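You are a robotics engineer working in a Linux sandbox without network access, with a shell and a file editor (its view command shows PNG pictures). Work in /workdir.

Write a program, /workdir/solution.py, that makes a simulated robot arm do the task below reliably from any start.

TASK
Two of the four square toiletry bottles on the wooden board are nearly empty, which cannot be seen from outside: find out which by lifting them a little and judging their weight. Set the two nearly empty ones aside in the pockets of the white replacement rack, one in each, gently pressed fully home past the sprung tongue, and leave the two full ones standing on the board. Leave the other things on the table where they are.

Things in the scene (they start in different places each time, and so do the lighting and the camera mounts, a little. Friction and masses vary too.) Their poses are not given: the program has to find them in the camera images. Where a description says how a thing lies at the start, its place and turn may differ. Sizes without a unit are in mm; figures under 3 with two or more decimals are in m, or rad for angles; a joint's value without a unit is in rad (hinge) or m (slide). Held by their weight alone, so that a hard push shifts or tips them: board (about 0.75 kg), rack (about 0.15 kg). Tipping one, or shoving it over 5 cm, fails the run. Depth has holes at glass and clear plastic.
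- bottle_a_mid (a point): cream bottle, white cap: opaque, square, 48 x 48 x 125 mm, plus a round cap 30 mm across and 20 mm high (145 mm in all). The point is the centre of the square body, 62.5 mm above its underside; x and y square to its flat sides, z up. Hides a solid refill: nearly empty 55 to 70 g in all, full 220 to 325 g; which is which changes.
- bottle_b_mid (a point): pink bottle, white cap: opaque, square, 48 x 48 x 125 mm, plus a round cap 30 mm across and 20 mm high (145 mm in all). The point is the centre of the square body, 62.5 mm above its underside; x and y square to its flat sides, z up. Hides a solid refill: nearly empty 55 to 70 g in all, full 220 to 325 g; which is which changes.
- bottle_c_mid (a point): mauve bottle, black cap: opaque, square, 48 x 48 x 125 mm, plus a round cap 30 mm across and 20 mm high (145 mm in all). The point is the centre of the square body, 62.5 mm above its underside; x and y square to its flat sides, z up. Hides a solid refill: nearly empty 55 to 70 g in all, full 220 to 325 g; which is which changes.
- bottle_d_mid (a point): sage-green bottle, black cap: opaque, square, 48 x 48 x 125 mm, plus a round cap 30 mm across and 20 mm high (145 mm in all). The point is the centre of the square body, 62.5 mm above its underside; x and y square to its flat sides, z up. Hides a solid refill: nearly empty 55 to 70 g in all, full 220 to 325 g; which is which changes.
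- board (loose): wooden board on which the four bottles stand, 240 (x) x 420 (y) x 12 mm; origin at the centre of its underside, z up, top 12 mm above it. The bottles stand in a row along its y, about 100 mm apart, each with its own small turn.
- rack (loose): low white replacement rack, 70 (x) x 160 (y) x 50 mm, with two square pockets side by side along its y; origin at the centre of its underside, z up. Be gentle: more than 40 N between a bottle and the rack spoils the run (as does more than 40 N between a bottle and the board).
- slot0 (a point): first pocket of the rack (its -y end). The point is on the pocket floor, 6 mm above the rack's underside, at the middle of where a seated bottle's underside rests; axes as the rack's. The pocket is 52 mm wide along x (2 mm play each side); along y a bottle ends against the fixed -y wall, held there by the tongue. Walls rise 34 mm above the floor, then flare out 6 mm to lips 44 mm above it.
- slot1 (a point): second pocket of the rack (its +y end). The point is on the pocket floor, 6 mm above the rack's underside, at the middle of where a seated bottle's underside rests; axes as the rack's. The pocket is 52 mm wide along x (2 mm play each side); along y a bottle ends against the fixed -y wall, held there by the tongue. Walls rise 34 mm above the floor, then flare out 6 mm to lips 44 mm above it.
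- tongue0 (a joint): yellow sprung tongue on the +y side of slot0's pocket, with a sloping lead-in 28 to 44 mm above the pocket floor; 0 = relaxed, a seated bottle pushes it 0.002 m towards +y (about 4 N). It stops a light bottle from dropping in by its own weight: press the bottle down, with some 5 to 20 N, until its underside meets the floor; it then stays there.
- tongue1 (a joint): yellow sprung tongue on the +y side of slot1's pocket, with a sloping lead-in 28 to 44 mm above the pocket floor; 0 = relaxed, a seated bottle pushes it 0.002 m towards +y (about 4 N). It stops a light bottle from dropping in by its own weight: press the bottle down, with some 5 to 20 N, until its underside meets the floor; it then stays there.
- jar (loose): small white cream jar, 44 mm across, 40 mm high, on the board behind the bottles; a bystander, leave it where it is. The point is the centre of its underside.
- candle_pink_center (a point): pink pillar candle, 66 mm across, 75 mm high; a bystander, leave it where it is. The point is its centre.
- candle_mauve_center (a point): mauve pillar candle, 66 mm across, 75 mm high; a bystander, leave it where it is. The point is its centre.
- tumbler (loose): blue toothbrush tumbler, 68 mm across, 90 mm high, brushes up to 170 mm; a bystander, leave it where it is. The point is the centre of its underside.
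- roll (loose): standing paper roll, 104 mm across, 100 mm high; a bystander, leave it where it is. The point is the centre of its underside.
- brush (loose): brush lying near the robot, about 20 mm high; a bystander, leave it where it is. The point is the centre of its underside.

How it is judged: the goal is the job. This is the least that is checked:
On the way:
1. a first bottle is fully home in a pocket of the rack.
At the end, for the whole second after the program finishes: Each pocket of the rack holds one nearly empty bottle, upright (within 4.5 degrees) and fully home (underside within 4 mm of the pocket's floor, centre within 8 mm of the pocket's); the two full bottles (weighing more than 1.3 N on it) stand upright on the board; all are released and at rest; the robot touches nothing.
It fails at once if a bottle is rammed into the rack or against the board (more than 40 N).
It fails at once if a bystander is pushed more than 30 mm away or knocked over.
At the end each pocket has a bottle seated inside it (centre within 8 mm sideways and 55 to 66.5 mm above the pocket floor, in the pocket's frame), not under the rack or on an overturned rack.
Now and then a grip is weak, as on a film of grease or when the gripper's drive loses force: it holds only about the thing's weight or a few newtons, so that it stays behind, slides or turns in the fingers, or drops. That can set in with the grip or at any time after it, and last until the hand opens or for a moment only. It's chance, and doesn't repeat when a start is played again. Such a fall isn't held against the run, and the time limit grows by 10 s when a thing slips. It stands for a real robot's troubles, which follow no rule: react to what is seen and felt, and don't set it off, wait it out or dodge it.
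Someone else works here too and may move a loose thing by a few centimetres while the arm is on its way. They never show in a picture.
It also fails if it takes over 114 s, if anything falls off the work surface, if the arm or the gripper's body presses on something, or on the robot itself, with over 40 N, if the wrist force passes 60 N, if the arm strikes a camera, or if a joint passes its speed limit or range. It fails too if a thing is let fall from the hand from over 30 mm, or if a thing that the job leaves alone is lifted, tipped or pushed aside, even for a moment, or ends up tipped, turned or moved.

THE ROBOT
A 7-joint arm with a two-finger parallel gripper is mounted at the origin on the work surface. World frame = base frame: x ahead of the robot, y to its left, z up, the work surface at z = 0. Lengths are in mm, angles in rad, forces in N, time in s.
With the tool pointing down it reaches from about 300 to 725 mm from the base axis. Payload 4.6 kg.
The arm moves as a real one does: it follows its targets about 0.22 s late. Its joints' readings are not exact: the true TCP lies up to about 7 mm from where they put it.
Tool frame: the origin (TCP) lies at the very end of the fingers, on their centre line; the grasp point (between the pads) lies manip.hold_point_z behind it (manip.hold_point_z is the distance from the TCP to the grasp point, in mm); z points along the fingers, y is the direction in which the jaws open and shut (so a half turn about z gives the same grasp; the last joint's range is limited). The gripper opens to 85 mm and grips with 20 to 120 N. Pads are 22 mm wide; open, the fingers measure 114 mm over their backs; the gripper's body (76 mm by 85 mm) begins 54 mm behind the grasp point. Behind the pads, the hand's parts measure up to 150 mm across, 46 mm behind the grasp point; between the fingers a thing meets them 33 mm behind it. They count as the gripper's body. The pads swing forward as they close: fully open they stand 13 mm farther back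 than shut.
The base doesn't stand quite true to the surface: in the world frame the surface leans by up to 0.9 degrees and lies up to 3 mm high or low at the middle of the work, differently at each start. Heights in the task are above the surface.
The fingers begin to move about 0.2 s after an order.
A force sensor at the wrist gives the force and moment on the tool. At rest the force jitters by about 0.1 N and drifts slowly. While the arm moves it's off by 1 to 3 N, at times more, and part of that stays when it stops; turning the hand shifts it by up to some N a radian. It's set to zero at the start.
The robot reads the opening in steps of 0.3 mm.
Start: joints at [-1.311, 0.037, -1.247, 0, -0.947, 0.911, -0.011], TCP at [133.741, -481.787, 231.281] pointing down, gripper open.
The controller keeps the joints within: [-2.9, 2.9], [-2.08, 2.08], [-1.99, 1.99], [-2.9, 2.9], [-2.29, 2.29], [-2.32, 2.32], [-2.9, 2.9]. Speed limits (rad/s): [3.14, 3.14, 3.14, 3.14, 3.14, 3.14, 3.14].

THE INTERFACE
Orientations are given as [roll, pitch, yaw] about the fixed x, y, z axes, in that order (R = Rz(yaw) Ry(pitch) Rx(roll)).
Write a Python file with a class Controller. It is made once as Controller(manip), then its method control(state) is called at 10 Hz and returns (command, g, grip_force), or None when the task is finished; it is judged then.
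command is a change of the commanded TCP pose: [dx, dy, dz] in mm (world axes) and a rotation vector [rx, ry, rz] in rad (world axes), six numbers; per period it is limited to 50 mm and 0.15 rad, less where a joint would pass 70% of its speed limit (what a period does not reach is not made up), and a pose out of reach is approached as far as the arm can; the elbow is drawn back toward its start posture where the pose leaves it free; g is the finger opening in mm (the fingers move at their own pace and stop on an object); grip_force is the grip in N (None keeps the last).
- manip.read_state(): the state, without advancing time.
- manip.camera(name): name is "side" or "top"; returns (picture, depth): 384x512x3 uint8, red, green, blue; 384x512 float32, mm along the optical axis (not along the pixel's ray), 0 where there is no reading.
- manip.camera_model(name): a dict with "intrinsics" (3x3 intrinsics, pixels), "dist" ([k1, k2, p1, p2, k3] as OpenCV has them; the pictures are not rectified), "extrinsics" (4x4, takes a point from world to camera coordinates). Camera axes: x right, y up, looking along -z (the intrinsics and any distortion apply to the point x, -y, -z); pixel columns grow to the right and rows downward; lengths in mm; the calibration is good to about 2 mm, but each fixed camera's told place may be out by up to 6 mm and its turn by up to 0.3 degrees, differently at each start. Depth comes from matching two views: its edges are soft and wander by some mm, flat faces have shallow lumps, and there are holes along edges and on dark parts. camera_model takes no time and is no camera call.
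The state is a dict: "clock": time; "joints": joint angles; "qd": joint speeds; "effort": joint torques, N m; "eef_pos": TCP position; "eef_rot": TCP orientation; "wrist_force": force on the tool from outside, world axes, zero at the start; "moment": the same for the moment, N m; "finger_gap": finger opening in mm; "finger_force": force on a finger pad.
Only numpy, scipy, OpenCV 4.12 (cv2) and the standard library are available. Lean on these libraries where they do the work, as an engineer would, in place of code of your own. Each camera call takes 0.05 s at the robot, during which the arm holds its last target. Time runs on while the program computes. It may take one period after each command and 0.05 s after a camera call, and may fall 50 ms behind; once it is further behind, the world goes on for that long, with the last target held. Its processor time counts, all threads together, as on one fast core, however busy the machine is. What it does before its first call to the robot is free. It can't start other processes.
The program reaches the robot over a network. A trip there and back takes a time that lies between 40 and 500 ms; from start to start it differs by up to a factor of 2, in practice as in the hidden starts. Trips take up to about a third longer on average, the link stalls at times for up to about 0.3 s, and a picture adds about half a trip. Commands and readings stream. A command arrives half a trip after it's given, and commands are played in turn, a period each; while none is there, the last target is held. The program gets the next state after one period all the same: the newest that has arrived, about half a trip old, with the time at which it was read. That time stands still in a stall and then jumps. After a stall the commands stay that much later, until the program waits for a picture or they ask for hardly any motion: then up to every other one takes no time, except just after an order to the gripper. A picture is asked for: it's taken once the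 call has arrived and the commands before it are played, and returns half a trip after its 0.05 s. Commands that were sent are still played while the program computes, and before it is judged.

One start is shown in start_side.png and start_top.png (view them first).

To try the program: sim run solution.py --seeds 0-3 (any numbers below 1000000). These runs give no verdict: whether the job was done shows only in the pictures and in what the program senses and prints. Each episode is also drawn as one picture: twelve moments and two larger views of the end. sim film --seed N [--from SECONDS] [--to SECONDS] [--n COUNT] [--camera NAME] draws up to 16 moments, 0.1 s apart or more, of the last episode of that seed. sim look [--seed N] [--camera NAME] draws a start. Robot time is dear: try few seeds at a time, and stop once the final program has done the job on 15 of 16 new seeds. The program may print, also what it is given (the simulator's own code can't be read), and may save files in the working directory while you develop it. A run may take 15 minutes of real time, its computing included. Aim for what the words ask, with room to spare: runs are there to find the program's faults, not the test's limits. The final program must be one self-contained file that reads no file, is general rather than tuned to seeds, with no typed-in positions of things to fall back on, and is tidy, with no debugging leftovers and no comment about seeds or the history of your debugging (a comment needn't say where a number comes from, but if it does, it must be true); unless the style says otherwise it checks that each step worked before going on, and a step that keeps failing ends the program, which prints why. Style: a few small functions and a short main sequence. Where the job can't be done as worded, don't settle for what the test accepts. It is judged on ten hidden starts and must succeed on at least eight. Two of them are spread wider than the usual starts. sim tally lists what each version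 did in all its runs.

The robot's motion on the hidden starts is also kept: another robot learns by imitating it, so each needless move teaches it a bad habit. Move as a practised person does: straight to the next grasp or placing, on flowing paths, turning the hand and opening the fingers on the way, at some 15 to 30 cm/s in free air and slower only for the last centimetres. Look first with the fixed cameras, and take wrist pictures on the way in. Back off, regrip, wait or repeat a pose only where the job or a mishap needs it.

View /workdir/start_side.png

View /workdir/start_top.png

```bash
cd /workdir; ls -la; sim --help; nproc; python3 -c "import matplotlib; print('mpl')"
```

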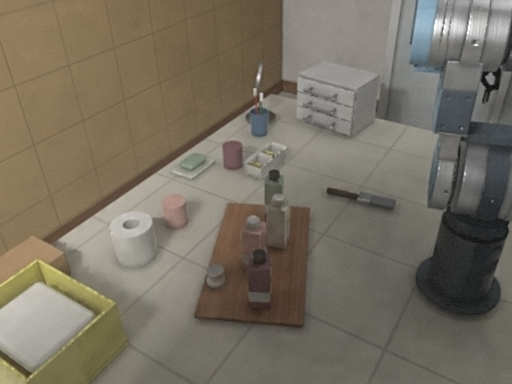

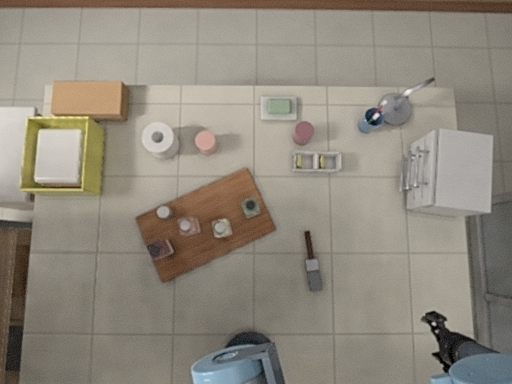

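```text
total 524
drwxr-xr-x  3 agent agent   4096 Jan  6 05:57 .
drwxr-xr-x 23 root  root    4096 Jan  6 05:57 ..
drwxr-xr-x  2 agent agent   4096 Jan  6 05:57 pics
-rw-r--r--  1 agent agent 257250 Jan  1  1970 start_side.png
-rw-r--r--  1 agent agent 266018 Jan  1  1970 start_top.png
usage: sim [-h] {run,look,film,tally} ...

positional arguments:
  {run,look,film,tally}

options:
  -h, --help            show this help message and exit
4
Traceback (most recent call last):
  File "<string>", line 1, in <module>
    import matplotlib; print('mpl')
    ^^^^^^^^^^^^^^^^^
ModuleNotFoundError: No module named 'matplotlib'
```

```bash
cd /workdir; for c in run look film tally; do sim $c --help; done; ls pics; python3 -c "import cv2,scipy,numpy;print(cv2.__version__,scipy.__version__,numpy.__version__)"
```

```text
usage: sim run [-h] [--seeds SEEDS] [--film] program

positional arguments:
  program

options:
  -h, --help     show this help message and exit
  --seeds SEEDS
  --film
usage: sim look [-h] [--seed SEED] [--camera CAMERA]

options:
  -h, --help       show this help message and exit
  --seed SEED
  --camera CAMERA
usage: sim film [-h] [--seed SEED] [--from START] [--to STOP] [--n N]
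                [--camera CAMERA]

options:
  -h, --help       show this help message and exit
  --seed SEED
  --from START
  --to STOP
  --n N
  --camera CAMERA
usage: sim tally [-h] [program]

positional arguments:
  program

options:
  -h, --help  show this help message and exit
4.12.0 1.16.1 2.3.5
```

```bash
cd /workdir; mkdir -p data; cat > grab.py <<'E'
import numpy as np, pickle, os
class Controller:
    def __init__(s, m):
        s.m=m
    def control(s, st):
        m=s.m
        d={'st':st,'hp':m.hold_point_z}
        for c in ('top','side'):
            d[c]=[m.camera(c) for _ in range(2)]
            d[c+'_m']=m.camera_model(c)
        d['st2']=m.read_state()
        print(st, d['st2']['clock'], m.hold_point_z, d['top_m'], d['side_m'], [a for a in dir(m) if a[0]!='_'])
        import time
        pickle.dump(d,open('/workdir/data/g%d.pkl'%len(os.listdir('/workdir/data')),'wb'))
        return None
E
time sim run grab.py --seeds 0-5; ls data pics
```

```text
seed 0: ran (2.53 s)
  peaks (forces smoothed over 0.04 s; joint_speed as a share of its limit): {'wrist_N': 0.06, 'joint_speed': 0.0}
  printed:
    {'clock': 0.0, 'joints': array([-1.31130456e+00,  3.71262204e-02, -1.24720055e+00,  6.05301526e-05,
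           -9.47188681e-01,  9.10682303e-01, -1.12893323e-02]), 'qd': array([-1.45637353e-03, -1.47817002e-03, -1.59147846e-03, -3.16978115e-04,
            1.37857501e-03,  2.84591951e-03, -7.90148360e-05]), 'effort': array([-1.67132500e-01, -5.54062639e+01,  4.82290734e+01, -2.43036694e+00,
            5.27998032e+00,  2.55247602e-02,  2.39239482e-02]), 'eef_pos': array([ 133.71777245, -481.5974174 ,  231.04937835]), 'eef_rot': array([-3.14152778e+00,  6.04406159e-04, -1.30003199e+00]), 'wrist_force': array([0., 0., 0.]), 'moment': array([-0.00301075, -0.00194746, -0.00452864]), 'finger_force': 0.0, 'finger_gap': 85.43999999999998} 1.1417 18.700000000000003 {'intrinsics': array([[355.82469287,   0.        , 257.66342083],
           [  0.        , 355.82469287, 190.20767296],
           [  0.        ,   0.        ,   1.        ]]), 'dist': array([-0.01965988,  0.        ,  0.        ,  0.        ,  0.        ]), 'extrinsics': array([[ 1.09306649e-02, -9.99909912e-01, -7.79025856e-03,
            -2.85475657e+01],
           [ 9.85757324e-01,  9.46779468e-03,  1.67907296e-01,
            -5.61631984e+02],
           [-1.67818413e-01, -9.51464282e-03,  9.85772008e-01,
            -1.13701407e+03],
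           [ 0.00000000e+00,  0.00000000e+00,  0.00000000e+00,
             1.00000000e+00]])} {'intrinsics': array([[471.31582836,   0.        , 255.1338244 ],
           [  0.        , 471.31582836, 186.91142158],
           [  0.        ,   0.        ,   1.        ]]), 'dist': array([-0.0039909,  0.       ,  0.       ,  0.       ,  0.       ]), 'extrinsics': array([[-8.41220557e-01, -5.40617700e-01, -8.97087088e-03,
             4.58431041e+02],
           [ 3.10162574e-01, -4.96081438e-01,  8.10988523e-01,
            -2.43080166e+02],
           [-4.42885033e-01,  6.79437789e-01,  5.84993281e-01,
            -1.09295767e+03],
           [ 0.00000000e+00,  0.00000000e+00,  0.00000000e+00,
             1.00000000e+00]])} ['Unreachable', 'camera', 'camera_model', 'hold_point_z', 'read_state']
seed 1: ran (2.58 s)
  peaks (forces smoothed over 0.04 s; joint_speed as a share of its limit): {'wrist_N': 0.04, 'joint_speed': 0.0}
  printed:
    {'clock': 0.0, 'joints': array([-1.31130369e+00,  3.71851836e-02, -1.24721024e+00,  5.11965013e-05,
           -9.47184422e-01,  9.10699326e-01, -1.13028867e-02]), 'qd': array([-1.13487101e-03,  3.26586252e-05,  1.50158999e-03,  1.10097229e-03,
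            8.03633720e-04,  1.12543481e-03,  6.05587657e-04]), 'effort': array([ 6.84744155e-01, -5.05884688e+01,  4.82663981e+01, -2.28000649e+00,
            7.03504752e+00,  5.78732851e-02,  2.34985381e-02]), 'eef_pos': array([ 133.71105321, -481.58735115,  231.0156987 ]), 'eef_rot': array([-3.14153581e+00,  6.85924953e-04, -1.30002020e+00]), 'wrist_force': array([0., 0., 0.]), 'moment': array([ 0.00446891, -0.01022465,  0.00302507]), 'finger_force': 0.0, 'finger_gap': 85.43999999999998} 1.1833 18.700000000000003 {'intrinsics': array([[355.82469287,   0.        , 257.66342083],
           [  0.        , 355.82469287, 190.20767296],
           [  0.        ,   0.        ,   1.        ]]), 'dist': array([-0.01965988,  0.        ,  0.        ,  0.        ,  0.        ]), 'extrinsics': array([[ 1.44890390e-02, -9.99519416e-01,  2.74044538e-02,
            -4.04927458e+01],
           [ 9.86847264e-01,  1.87077728e-02,  1.60569289e-01,
            -5.64117803e+02],
           [-1.61004799e-01,  2.47175156e-02,  9.86644059e-01,
            -1.11963663e+03],
           [ 0.00000000e+00,  0.00000000e+00,  0.00000000e+00,
             1.00000000e+00]])} {'intrinsics': array([[471.31582836,   0.        , 255.1338244 ],
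           [  0.        , 471.31582836, 186.91142158],
           [  0.        ,   0.        ,   1.        ]]), 'dist': array([-0.0039909,  0.       ,  0.       ,  0.       ,  0.       ]), 'extrinsics': array([[-8.52460282e-01, -5.22712915e-01,  9.09269889e-03,
             4.52795616e+02],
           [ 3.10714787e-01, -4.92584930e-01,  8.12906149e-01,
            -2.46666375e+02],
           [-4.20437616e-01,  6.95795441e-01,  5.82323720e-01,
            -1.09194318e+03],
           [ 0.00000000e+00,  0.00000000e+00,  0.00000000e+00,
             1.00000000e+00]])} ['Unreachable', 'camera', 'camera_model', 'hold_point_z', 'read_state']
seed 2: ran (2.54 s)
  peaks (forces smoothed over 0.04 s; joint_speed as a share of its limit): {'wrist_N': 0.07, 'joint_speed': 0.0}
  printed:
    {'clock': 0.0, 'joints': array([-1.31128726e+00,  3.71329391e-02, -1.24720553e+00,  6.05638195e-05,
           -9.47194654e-01,  9.10705718e-01, -1.12983084e-02]), 'qd': array([ 8.16683123e-04, -6.62257134e-04,  8.46229860e-04, -1.02007571e-03,
            6.03681353e-04,  6.60901627e-04,  4.97252046e-05]), 'effort': array([-3.49132902e-01, -5.53225609e+01,  4.81958511e+01, -2.45892417e+00,
            5.29655717e+00,  2.48239740e-02, -4.18542333e-03]), 'eef_pos': array([ 133.72267116, -481.58209938,  231.04293222]), 'eef_rot': array([-3.14152728e+00,  6.45488644e-04, -1.30000569e+00]), 'wrist_force': array([0., 0., 0.]), 'moment': array([ 0.00112548,  0.00587169, -0.00319794]), 'finger_force': 0.0, 'finger_gap': 85.43999999999998} 1.1583 18.700000000000003 {'intrinsics': array([[355.82469287,   0.        , 257.66342083],
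           [  0.        , 355.82469287, 190.20767296],
           [  0.        ,   0.        ,   1.        ]]), 'dist': array([-0.01965988,  0.        ,  0.        ,  0.        ,  0.        ]), 'extrinsics': array([[ 2.41058194e-03, -9.99152006e-01, -4.11030196e-02,
             3.93717685e+00],
           [ 9.85423068e-01, -4.61840975e-03,  1.70058951e-01,
            -5.54898264e+02],
           [-1.70104573e-01, -4.09138048e-02,  9.84576302e-01,
            -1.11677833e+03],
           [ 0.00000000e+00,  0.00000000e+00,  0.00000000e+00,
             1.00000000e+00]])} {'intrinsics': array([[471.31582836,   0.        , 255.1338244 ],
           [  0.        , 471.31582836, 186.91142158],
           [  0.        ,   0.        ,   1.        ]]), 'dist': array([-0.0039909,  0.       ,  0.       ,  0.       ,  0.       ]), 'extrinsics': array([[-8.32875128e-01, -5.53424663e-01,  6.33748387e-03,
             4.59753134e+02],
           [ 3.23494228e-01, -4.77487000e-01,  8.16919610e-01,
            -2.61200756e+02],
           [-4.49077394e-01,  6.82442164e-01,  5.76716730e-01,
            -1.09421473e+03],
           [ 0.00000000e+00,  0.00000000e+00,  0.00000000e+00,
             1.00000000e+00]])} ['Unreachable', 'camera', 'camera_model', 'hold_point_z', 'read_state']
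seed 3: ran (2.91 s)
  peaks (forces smoothed over 0.04 s; joint_speed as a share of its limit): {'wrist_N': 0.05, 'joint_speed': 0.0}
  printed:
    {'clock': 0.0, 'joints': array([-1.31129039e+00,  3.71250403e-02, -1.24721283e+00,  6.17514621e-05,
           -9.47175516e-01,  9.10695674e-01, -1.12961074e-02]), 'qd': array([-4.01750826e-05, -1.22284489e-04, -1.14085162e-04, -5.88851505e-04,
            1.09225423e-04, -9.30566104e-04, -3.05405181e-04]), 'effort': array([-7.76581054e-01, -5.58943581e+01,  4.82498562e+01, -2.57870558e+00,
            5.22641570e+00,  7.19935028e-02,  2.89104908e-02]), 'eef_pos': array([ 133.72435984, -481.59241419,  231.04539556]), 'eef_rot': array([-3.14152648e+00,  6.15699560e-04, -1.30001070e+00]), 'wrist_force': array([0., 0., 0.]), 'moment': array([-0.00297425, -0.00413475, -0.00632275]), 'finger_force': 0.0, 'finger_gap': 85.43999999999998} 1.4917 18.700000000000003 {'intrinsics': array([[355.82469287,   0.        , 257.66342083],
           [  0.        , 355.82469287, 190.20767296],
           [  0.        ,   0.        ,   1.        ]]), 'dist': array([-0.01965988,  0.        ,  0.        ,  0.        ,  0.        ]), 'extrinsics': array([[ 1.49242661e-02, -9.99853619e-01, -8.36705400e-03,
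            -3.59843117e+01],
           [ 9.89706992e-01,  1.35806449e-02,  1.42462754e-01,
            -5.40546036e+02],
           [-1.42328270e-01, -1.04070839e-02,  9.89764798e-01,
            -1.15837350e+03],
           [ 0.00000000e+00,  0.00000000e+00,  0.00000000e+00,
             1.00000000e+00]])} {'intrinsics': array([[471.31582836,   0.        , 255.1338244 ],
           [  0.        , 471.31582836, 186.91142158],
           [  0.        ,   0.        ,   1.        ]]), 'dist': array([-0.0039909,  0.       ,  0.       ,  0.       ,  0.       ]), 'extrinsics': array([[-8.41986073e-01, -5.39491814e-01, -2.83467610e-03,
             4.63940187e+02],
           [ 3.12635835e-01, -4.92200086e-01,  8.12402554e-01,
            -2.22443014e+02],
           [-4.39679756e-01,  6.83145415e-01,  5.83090092e-01,
            -1.08760833e+03],
           [ 0.00000000e+00,  0.00000000e+00,  0.00000000e+00,
             1.00000000e+00]])} ['Unreachable', 'camera', 'camera_model', 'hold_point_z', 'read_state']
seed 4: ran (2.8 s)
  peaks (forces smoothed over 0.04 s; joint_speed as a share of its limit): {'wrist_N': 0.04, 'joint_speed': 0.0}
  printed:
    {'clock': 0.0, 'joints': array([-1.31130079e+00,  3.71235202e-02, -1.24720795e+00,  6.27265632e-05,
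           -9.47183030e-01,  9.10694984e-01, -1.13108451e-02]), 'qd': array([-1.79946170e-04, -1.18600273e-03, -5.40878679e-04,  3.18865361e-05,
            9.89451444e-04, -9.98806799e-05,  1.27400309e-04]), 'effort': array([ 4.69260621e-01, -5.59860495e+01,  4.82464168e+01, -2.87490821e+00,
            5.20941756e+00,  9.32617581e-02, -1.04292311e-02]), 'eef_pos': array([ 133.71943724, -481.592346  ,  231.04771029]), 'eef_rot': array([-3.14152553e+00,  6.16116656e-04, -1.30000608e+00]), 'wrist_force': array([0., 0., 0.]), 'moment': array([ 0.01174398, -0.00843501,  0.01261169]), 'finger_force': 0.0, 'finger_gap': 85.43999999999998} 1.3917 18.700000000000003 {'intrinsics': array([[355.82469287,   0.        , 257.66342083],
           [  0.        , 355.82469287, 190.20767296],
           [  0.        ,   0.        ,   1.        ]]), 'dist': array([-0.01965988,  0.        ,  0.        ,  0.        ,  0.        ]), 'extrinsics': array([[-2.70549958e-02, -9.99632467e-01, -1.71972645e-03,
            -1.65182772e+01],
           [ 9.86870152e-01, -2.69835442e-02,  1.59245697e-01,
            -5.79971906e+02],
           [-1.59233574e-01,  2.61124498e-03,  9.87237484e-01,
            -1.14478981e+03],
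           [ 0.00000000e+00,  0.00000000e+00,  0.00000000e+00,
             1.00000000e+00]])} {'intrinsics': array([[471.31582836,   0.        , 255.1338244 ],
           [  0.        , 471.31582836, 186.91142158],
           [  0.        ,   0.        ,   1.        ]]), 'dist': array([-0.0039909,  0.       ,  0.       ,  0.       ,  0.       ]), 'extrinsics': array([[-8.37039653e-01, -5.47131182e-01, -3.47709445e-03,
             4.69510744e+02],
           [ 3.13863119e-01, -4.85355852e-01,  8.16038994e-01,
            -2.39174549e+02],
           [-4.48168007e-01,  6.81965664e-01,  5.77986393e-01,
            -1.09556633e+03],
           [ 0.00000000e+00,  0.00000000e+00,  0.00000000e+00,
             1.00000000e+00]])} ['Unreachable', 'camera', 'camera_model', 'hold_point_z', 'read_state']
seed 5: ran (2.87 s)
  peaks (forces smoothed over 0.04 s; joint_speed as a share of its limit): {'wrist_N': 0.04, 'joint_speed': 0.0}
  printed:
    {'clock': 0.0, 'joints': array([-1.31129400e+00,  3.71760284e-02, -1.24703206e+00,  4.90479756e-05,
           -9.47185329e-01,  9.10688699e-01, -1.13127862e-02]), 'qd': array([-0.00062579, -0.00132687,  0.00091633,  0.00030235,  0.00028034,
           -0.00237467, -0.00066222]), 'effort': array([-2.41804867e-01, -4.99881513e+01,  5.25700702e+01, -2.47312970e+00,
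            5.30466349e+00,  5.05644356e-03,  3.44693804e-02]), 'eef_pos': array([ 133.73140949, -481.64904977,  231.10740851]), 'eef_rot': array([-3.14154009e+00,  4.88899381e-04, -1.30000122e+00]), 'wrist_force': array([0., 0., 0.]), 'moment': array([-0.0009925 ,  0.00265661,  0.00425857]), 'finger_force': 0.0, 'finger_gap': 85.43999999999998} 1.45 18.700000000000003 {'intrinsics': array([[355.82469287,   0.        , 257.66342083],
           [  0.        , 355.82469287, 190.20767296],
           [  0.        ,   0.        ,   1.        ]]), 'dist': array([-0.01965988,  0.        ,  0.        ,  0.        ,  0.        ]), 'extrinsics': array([[-6.88078571e-03, -9.99950855e-01, -7.13745370e-03,
            -2.87009317e+01],
           [ 9.87322759e-01, -7.92542828e-03,  1.58527468e-01,
            -5.56167908e+02],
           [-1.58576244e-01, -5.95617694e-03,  9.87328769e-01,
            -1.15125930e+03],
           [ 0.00000000e+00,  0.00000000e+00,  0.00000000e+00,
             1.00000000e+00]])} {'intrinsics': array([[471.31582836,   0.        , 255.1338244 ],
           [  0.        , 471.31582836, 186.91142158],
           [  0.        ,   0.        ,   1.        ]]), 'dist': array([-0.0039909,  0.       ,  0.       ,  0.       ,  0.       ]), 'extrinsics': array([[-8.49971560e-01, -5.26359007e-01, -2.22382932e-02,
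             4.59110249e+02],
           [ 2.98547185e-01, -5.16018519e-01,  8.02866406e-01,
            -2.36383838e+02],
           [-4.34071336e-01,  6.75774433e-01,  5.95744066e-01,
            -1.09976340e+03],
           [ 0.00000000e+00,  0.00000000e+00,  0.00000000e+00,
             1.00000000e+00]])} ['Unreachable', 'camera', 'camera_model', 'hold_point_z', 'read_state']
6 run
data:
g0.pkl
g1.pkl
g2.pkl
g3.pkl
g4.pkl
g5.pkl

pics:

real	0m16.867s
user	0m0.022s
sys	0m0.013s
```

```bash
cd /workdir; cat > viz.py <<'E'
import pickle,numpy as np,cv2
def cloud(depth,m):
    K=m['intrinsics'];v,u=np.mgrid[:384,:512]
    n=cv2.undistortPoints(np.stack([u,v],-1).reshape(-1,1,2).astype(np.float32),K,m['dist']).reshape(384,512,2)
    P=np.stack([n[...,0]*depth,-n[...,1]*depth,-depth],-1)
    T=np.linalg.inv(m['extrinsics']);return P@T[:3,:3].T+T[:3,3]
if __name__=='__main__':
    ims=[]
    for i in range(6):
        d=pickle.load(open(f'data/g{i}.pkl','rb'))
        ims.append(np.hstack([d['top'][0][0],d['side'][0][0]])[...,::-1])
    cv2.imwrite('pics/all.png',np.vstack([np.hstack(ims[i:i+2]) for i in (0,2,4)]))
    d=pickle.load(open(f'data/g0.pkl','rb'))
    rows=[]
    for c,sl in (('top',np.s_[120:300,120:370]),('side',np.s_[135:335,130:380])):
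        im,de=d[c][0];P=cloud(de,d[c+'_m'])
        h=cv2.applyColorMap(np.clip((P[...,2]+10)*1.45,0,255).astype(np.uint8),cv2.COLORMAP_TURBO);h[de==0]=0
        rows.append(cv2.resize(np.hstack([im[sl][...,::-1],h[sl]]),None,fx=4,fy=4,interpolation=cv2.INTER_NEAREST))
        print(np.linalg.inv(d[c+'_m']['extrinsics'])[:3,3], np.median(np.abs(de-d[c][1][1])), np.std(im*1.-d[c][1][0]))
    cv2.imwrite('pics/z.png',np.vstack(rows))
E
python3 viz.py
```

View /workdir/pics/all.png

View /workdir/pics/z.png

```text
[ 356.83095727  -44.32056013 1194.0807291 ] 2.941162 3.938107517223183
[-23.97321376 876.45702982 841.51828535] 3.5491028 2.987822755913759
```

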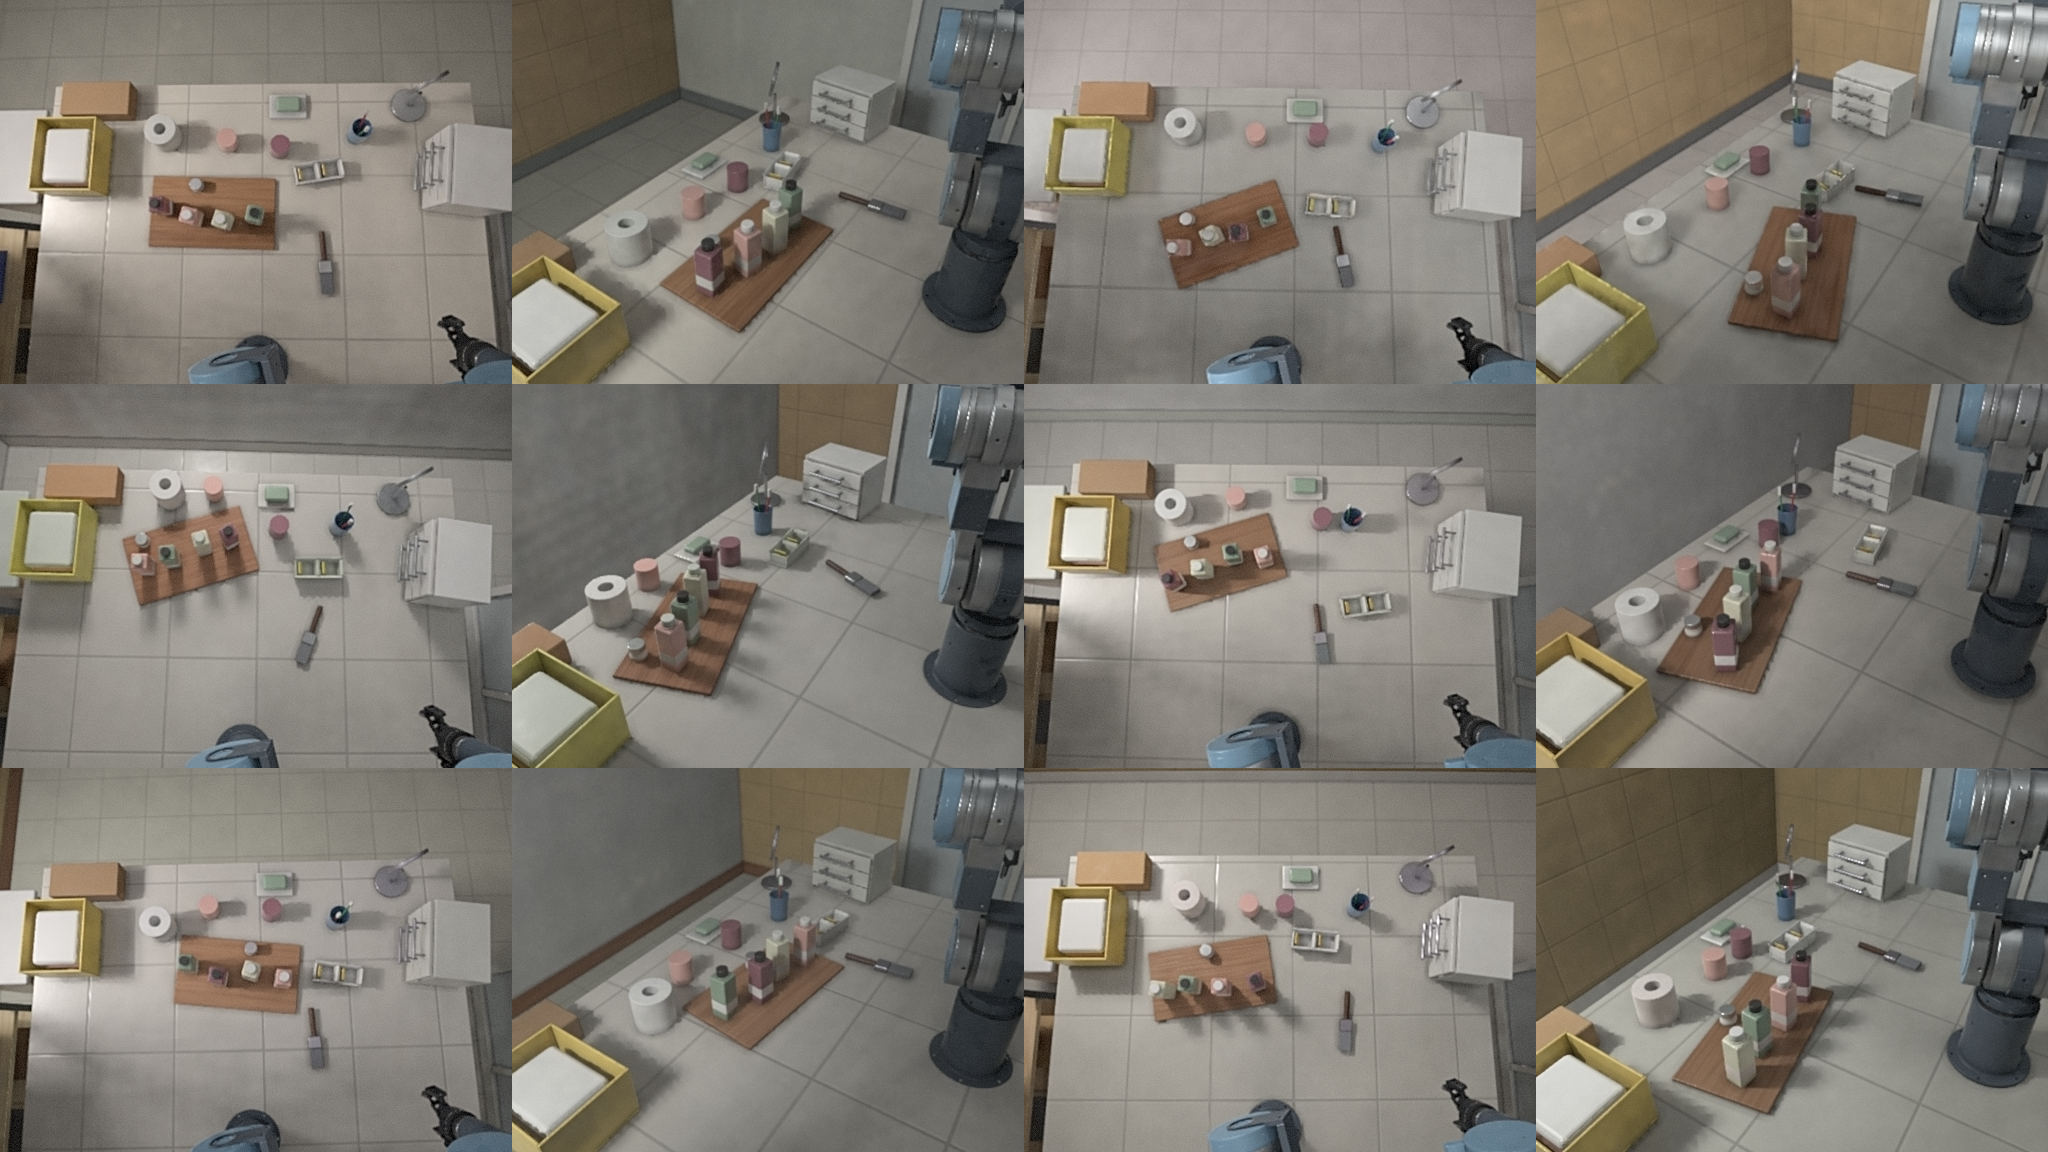

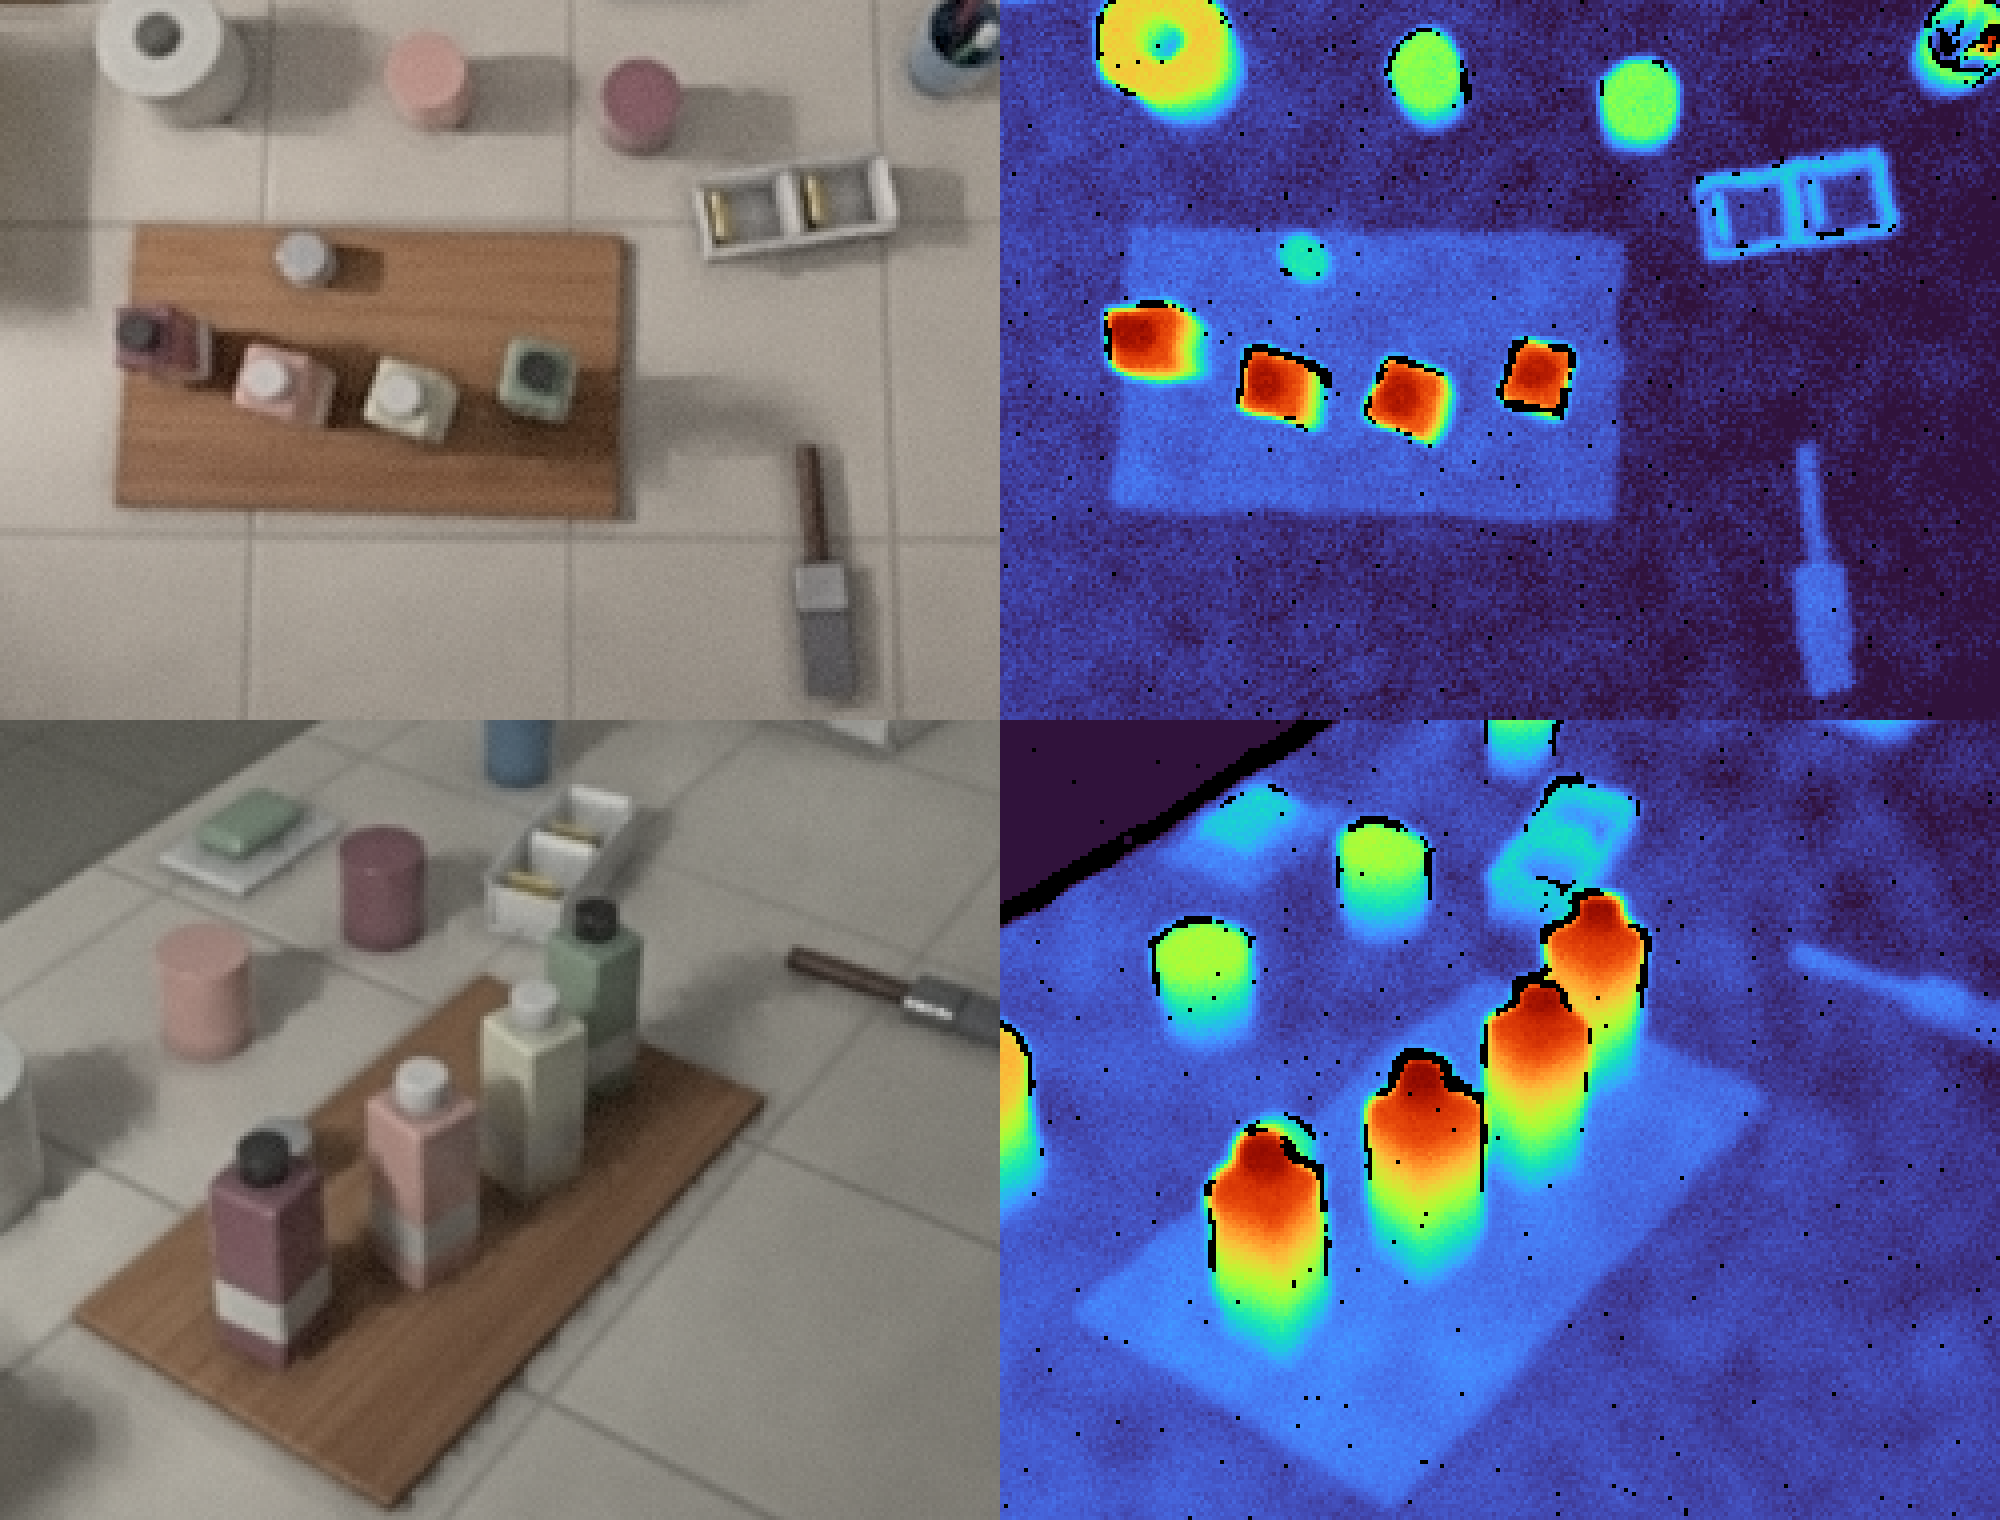

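```bash
cd /workdir; cat > rk.py <<'E'
import pickle,numpy as np,cv2
from viz import cloud
from scipy.optimize import least_squares
def plane(P,de):
    q=P[de>0];q=q[(q[:,0]>200)&(q[:,0]<760)&(abs(q[:,1])<480)&(abs(q[:,2])<25)]
    A=np.c_[q[:,:2],np.ones(len(q))];c=np.array([0,0,np.median(q[:,2])])
    for t in (10,6,5,4,4,4):
        k=abs(A@c-q[:,2])<t;c=np.linalg.lstsq(A[k],q[k,2],rcond=None)[0]
    return c
def proj(X,m):
    c=X@m['extrinsics'][:3,:3].T+m['extrinsics'][:3,3];c=c*[1,-1,-1]
    n=c[...,:2]/c[...,2:];n=n*(1+m['dist'][0]*(n**2).sum(-1,keepdims=True));K=m['intrinsics']
    return n*K[0,0]+K[:2,2]
if __name__=='__main__':
  out=[]
  for i in range(6):
    d=pickle.load(open(f'data/g{i}.pkl','rb'))
    for c in ('side','top'):
        im,de=d[c][0];P=cloud(de,d[c+'_m']);pl=plane(P,de);print(i,c,np.degrees(pl[:2]).round(2),(pl@[500,0,1]).round(1))
    h=P[...,2]-P[...,:2]@pl[:2]-pl[2]
    mk=((h>22)&(h<60)&(de>0)&(P[...,1]<-60)&(P[...,1]>-420)&(P[...,0]<690)&(P[...,0]>300)).astype(np.uint8)
    mk=cv2.morphologyEx(mk,cv2.MORPH_CLOSE,np.ones((2,2)))&(de>0)
    n,l,s,_=cv2.connectedComponentsWithStats(mk.astype(np.uint8));k=1+np.argmax(s[1:,4])
    r=cv2.minAreaRect(P[l==k][:,:2].astype(np.float32));print(r)
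    a=np.radians(r[2]);a=a if r[1][0]<r[1][1] else a-np.pi/2
    gx,gy=np.mgrid[50:-50:-.25,100:-100:-.25]
    X=np.stack([r[0][0]+gx*np.cos(a)-gy*np.sin(a),r[0][1]+gx*np.sin(a)+gy*np.cos(a),gx*0+50+pl@[*r[0],1]],-1)
    uv=proj(X,d['top_m']).astype(np.float32)
    o=cv2.remap(((im*1.+d['top'][1][0])/2).astype(np.uint8)[...,::-1],uv[...,0],uv[...,1],cv2.INTER_CUBIC)
    hh=cv2.applyColorMap(np.clip(cv2.remap(h.astype(np.float32),uv[...,0],uv[...,1],0)*4,0,255).astype(np.uint8),cv2.COLORMAP_TURBO)
    for t in range(0,800,40): cv2.line(o,(t,0),(t,15),(0,0,255))
    cv2.rectangle(o,(80,60),(720,340),(0,255,0))
    out.append(np.hstack([o,hh]))
  cv2.imwrite('pics/z.png',cv2.resize(np.vstack(out),None,fx=.8,fy=.8))
E
python3 rk.py
```

View /workdir/pics/z.png

```text
0 side [0.48 0.63] 2.1
0 top [0.17 0.69] -4.9
((624.0398559570312, -206.1205596923828), (70.93340301513672, 169.3370819091797), 8.712608337402344)
1 side [-0.31  0.55] -4.7
1 top [-0.2   0.48] 6.6
((511.5270080566406, -190.12701416015625), (168.69931030273438, 72.53189849853516), 86.00362396240234)
2 side [-0.77 -0.17] 1.5
2 top [-0.7   0.23] -6.5
((590.7147216796875, -243.70663452148438), (66.79838562011719, 171.13031005859375), 1.5071454048156738)
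3 side [ 1.   -0.01] 0.9
3 top [0.76 0.02] 0.0
((442.3266296386719, -316.1567077636719), (74.97734069824219, 171.17938232421875), 7.744253158569336)
4 side [-0.57 -0.14] -0.2
4 top [-0.6  -0.08] 1.9
((521.5072021484375, -308.9976806640625), (168.67218017578125, 73.26897430419922), 81.82257843017578)
5 side [0.22 0.82] 0.8
5 top [-0.04  0.77] 1.8
((618.7190551757812, -151.37901306152344), (169.4290771484375, 70.6516342163086), 85.94094848632812)
```

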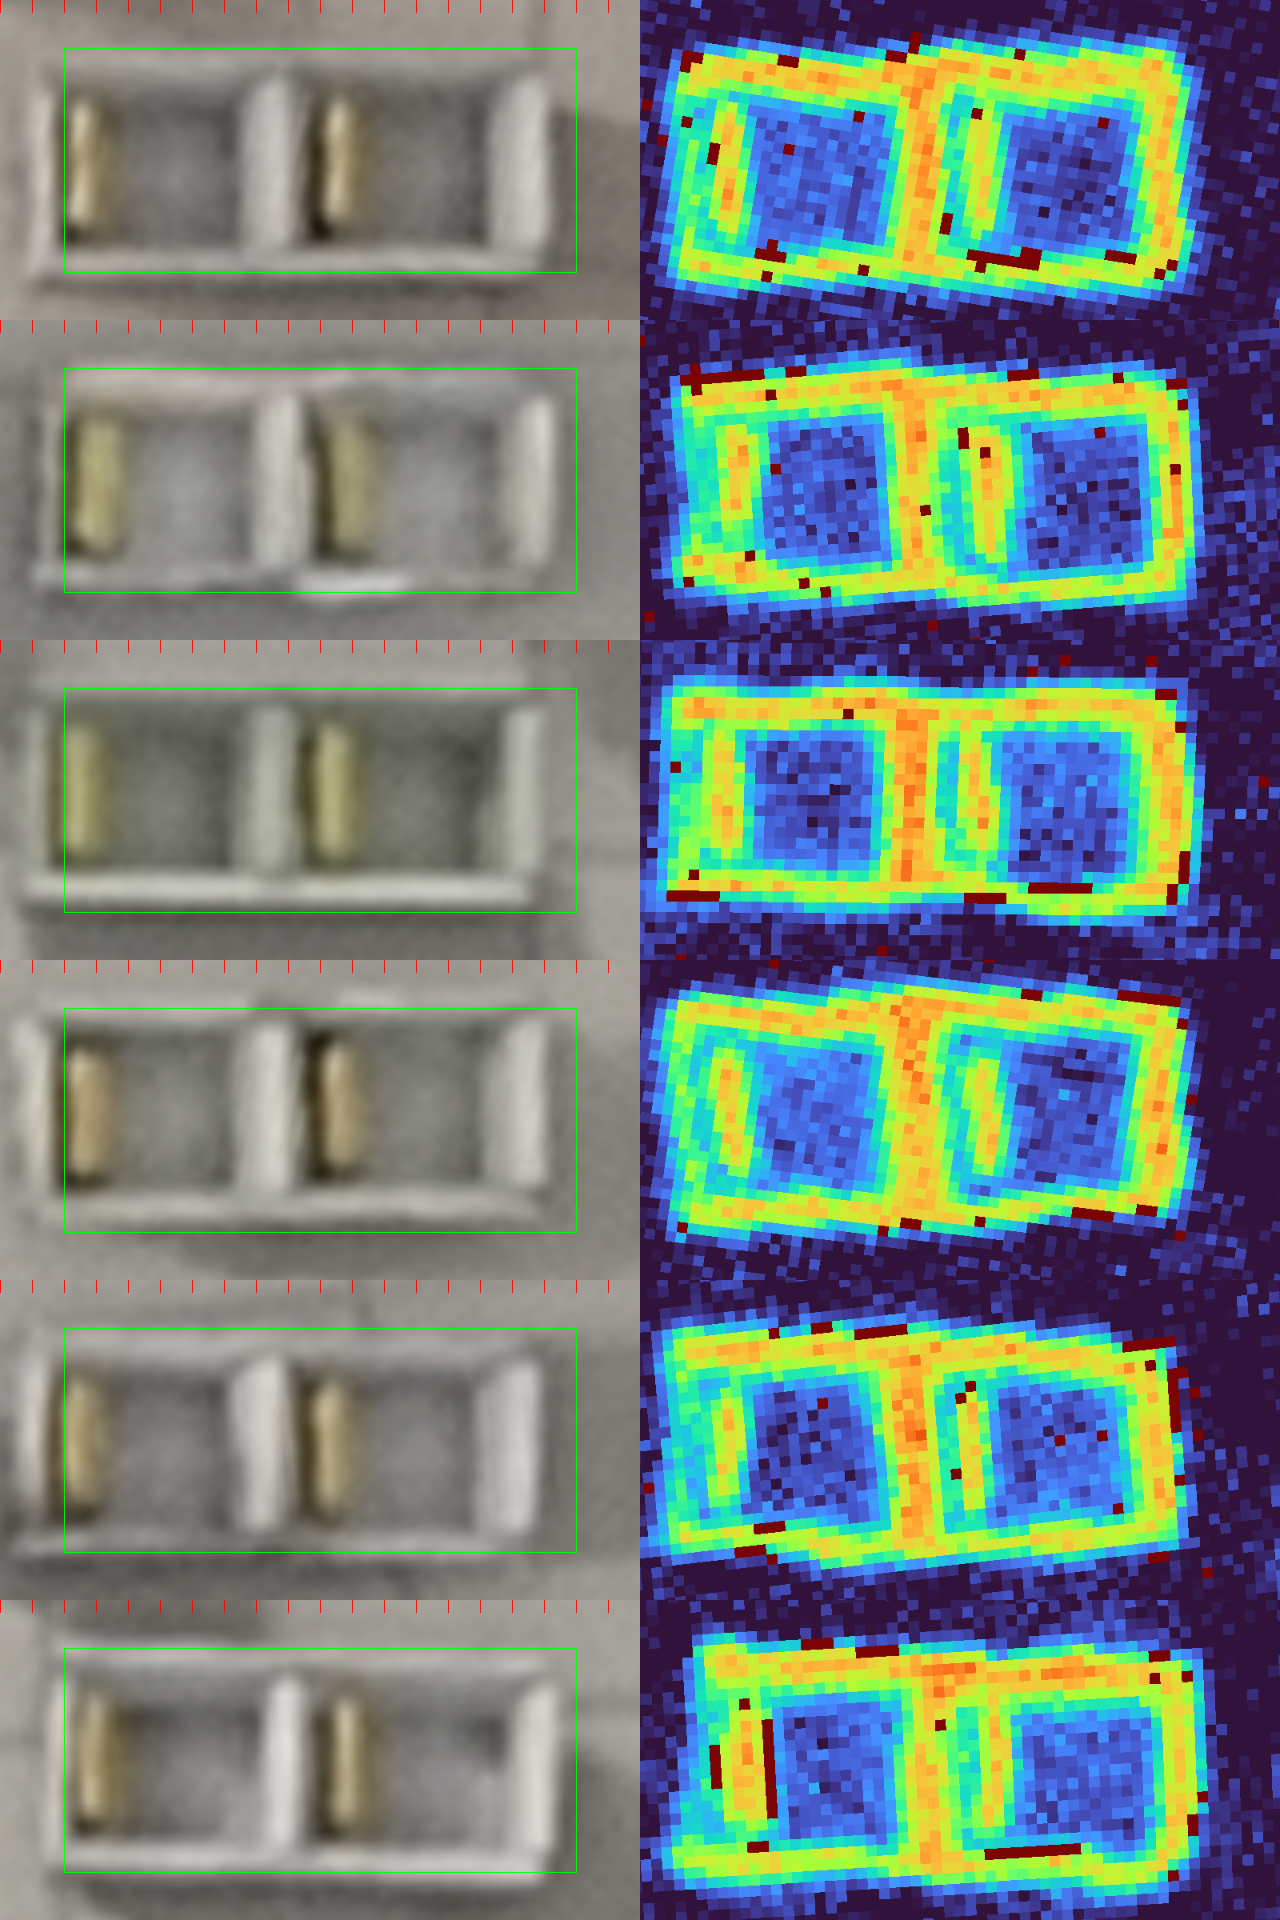

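```bash
cd /workdir; cat > exp1.py <<'E'
import numpy as np, pickle, os, cv2
from scipy.spatial.transform import Rotation as Rot
def cloud(depth,m):
    K=m['intrinsics'];v,u=np.mgrid[:384,:512]
    n=cv2.undistortPoints(np.stack([u,v],-1).reshape(-1,1,2).astype(np.float32),K,m['dist']).reshape(384,512,2)
    P=np.stack([n[...,0]*depth,-n[...,1]*depth,-depth],-1)
    T=np.linalg.inv(m['extrinsics']);return P@T[:3,:3].T+T[:3,3]
def plane(P,de):
    q=P[de>0][::7];q=q[(q[:,0]>200)&(q[:,0]<760)&(abs(q[:,1])<480)&(abs(q[:,2])<25)]
    A=np.c_[q[:,:2],np.ones(len(q))];c=np.array([0,0,np.median(q[:,2])])
    for t in (10,6,5,4,4,4):
        k=abs(A@c-q[:,2])<t;c=np.linalg.lstsq(A[k],q[k,2],rcond=None)[0]
    return c
class Controller:
    def __init__(s,m):
        s.m=m;s.g=85;s.F=60;s.gen=s.main();s.log=[];s.pics=[];s.tag=''
    def control(s,st):
        s.st=st
        try: c=next(s.gen)
        except StopIteration:
            pickle.dump(dict(log=s.log,pics=s.pics,models={c:s.m.camera_model(c) for c in('top','side')}),open('/workdir/data/e%d.pkl'%len([f for f in os.listdir('/workdir/data') if f[0]=='e']),'wb'));return None
        s.log.append((s.tag,st,s.p.copy(),s.yaw,s.g))
        return c,s.g,s.F
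    def pic(s):
        for c in('side','top'): s.pics.append((s.tag,c,s.m.camera(c),s.m.read_state()))
    def wait(s,n,tag):
        s.tag=tag
        for _ in range(n): yield np.zeros(6)
    def go(s,p,yaw,v,tag):
        s.tag=tag
        p0=s.p.copy();y0=s.yaw;n=max(4,int(np.linalg.norm(p-p0)/v*15))
        for i in range(1,n+1):
            t=i/n;t=t*t*(3-2*t);q=p0+(p-p0)*t;y=y0+(yaw-y0)*t
            c=np.r_[q-s.p,0,0,y-s.yaw];s.p=q;s.yaw=y;yield c
    def main(s):
        s.p=s.st['eef_pos'].copy();s.yaw=s.st['eef_rot'][2]
        s.pic();im,de=s.pics[-1][2];P=cloud(de,s.m.camera_model('top'));pl=plane(P,de)
        h=P[...,2]-P[...,:2]@pl[:2]-pl[2]
        ok=(de>0)&(P[...,0]>300)&(P[...,0]<690)&(abs(P[...,1])<420)
        n,l,stt,_=cv2.connectedComponentsWithStats((ok&(h>125)&(h<170)).astype(np.uint8))
        B=[cv2.minAreaRect(P[l==k][:,:2].astype(np.float32)) for k in range(1,n) if 150<stt[k,4]<450]
        B=sorted([b for b in B if b[0][1]>-130],key=lambda b:b[0][1]);print(B)
        n,l,stt,_=cv2.connectedComponentsWithStats((ok&(h>22)&(h<60)&(P[...,1]<-60)).astype(np.uint8));k=1+np.argmax(stt[1:,4])
        R=cv2.minAreaRect(P[l==k][:,:2].astype(np.float32));print(R)
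        wr=lambda a:(np.radians(a)+np.pi/4)%(np.pi/2)-np.pi/4
        for i,b in enumerate(B[::-1]):
            z=pl@[*b[0],1]*.5+12;y=-np.pi/2+wr(b[2]);at=lambda d:np.array([*b[0],z+d])
            yield from s.go(at(185),y,250,'travel')
            yield from s.wait(6,'hover');s.pic()
            yield from s.go(at(103),y,120,'down')
            yield from s.wait(10,'open')
            s.g=30;yield from s.wait(15,'close')
            yield from s.go(at(113),y,30,'lift')
            yield from s.wait(12,'held');s.pic()
            if i==3:
                r=np.array([*R[0],pl@[*R[0],1]*.5+103+70])
                yield from s.go(at(170),y,150,'up')
                yield from s.go(r,-np.pi/2+wr(R[2]),200,'carry')
                yield from s.wait(8,'rack');s.pic()
                yield from s.go(at(170),y,200,'carry')
                yield from s.go(at(113),y,100,'back')
            yield from s.go(at(101.5),y,15,'lower')
            yield from s.wait(8,'set')
            s.g=85;yield from s.wait(12,'release')
            yield from s.go(at(185),y,150,'up')
E
sim run exp1.py --seeds 0-1; ls pics data
```

```text
seed 0: ran (58.26 s)
  peaks (forces smoothed over 0.04 s; joint_speed as a share of its limit): {'wrist_N': 31.18, 'joint_speed': 0.5}
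  printed:
    [((466.6849365234375, 23.14985466003418), (43.40055465698242, 38.56948471069336), 19.22714614868164), ((418.68792724609375, 111.75423431396484), (43.636268615722656, 40.306854248046875), 7.6613640785217285), ((405.179931640625, 194.55650329589844), (47.843360900878906, 42.34186553955078), 30.81671905517578), ((368.9851989746094, 296.5313415527344), (38.608978271484375, 45.897666931152344), 0.6448195576667786)]
    ((515.9715576171875, -184.6791229248047), (164.8317108154297, 74.49388122558594), 84.98374938964844)
seed 1: stopped at 43.36 s: the force at the wrist passed 60 N (43.36 s, 0.06 s of it while the program computed)
  peaks (forces smoothed over 0.04 s; joint_speed as a share of its limit): {'wrist_N': 60.16, 'joint_speed': 0.24}
  printed:
    [((671.3736572265625, 66.5678482055664), (36.924041748046875, 46.93385314941406), 0.5783586502075195), ((659.5020751953125, 151.57931518554688), (47.62744140625, 44.094295501708984), 13.973004341125488), ((611.8126831054688, 252.02601623535156), (48.527122497558594, 53.37839889526367), 3.4928224086761475), ((584.6380004882812, 332.0563659667969), (46.99049377441406, 45.54836654663086), 1.3723323345184326)]
    ((596.900390625, -239.00460815429688), (164.72836303710938, 72.08502960205078), 89.32234191894531)
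seed 0 drawn, picture: /workdir/pics/film_8_0.png
seed 1 drawn, picture: /workdir/pics/film_8_1.png
2 run
data:
e0.pkl
g0.pkl
g1.pkl
g2.pkl
g3.pkl
g4.pkl
g5.pkl

pics:
all.png
film_8_0.png
film_8_1.png
z.png
```

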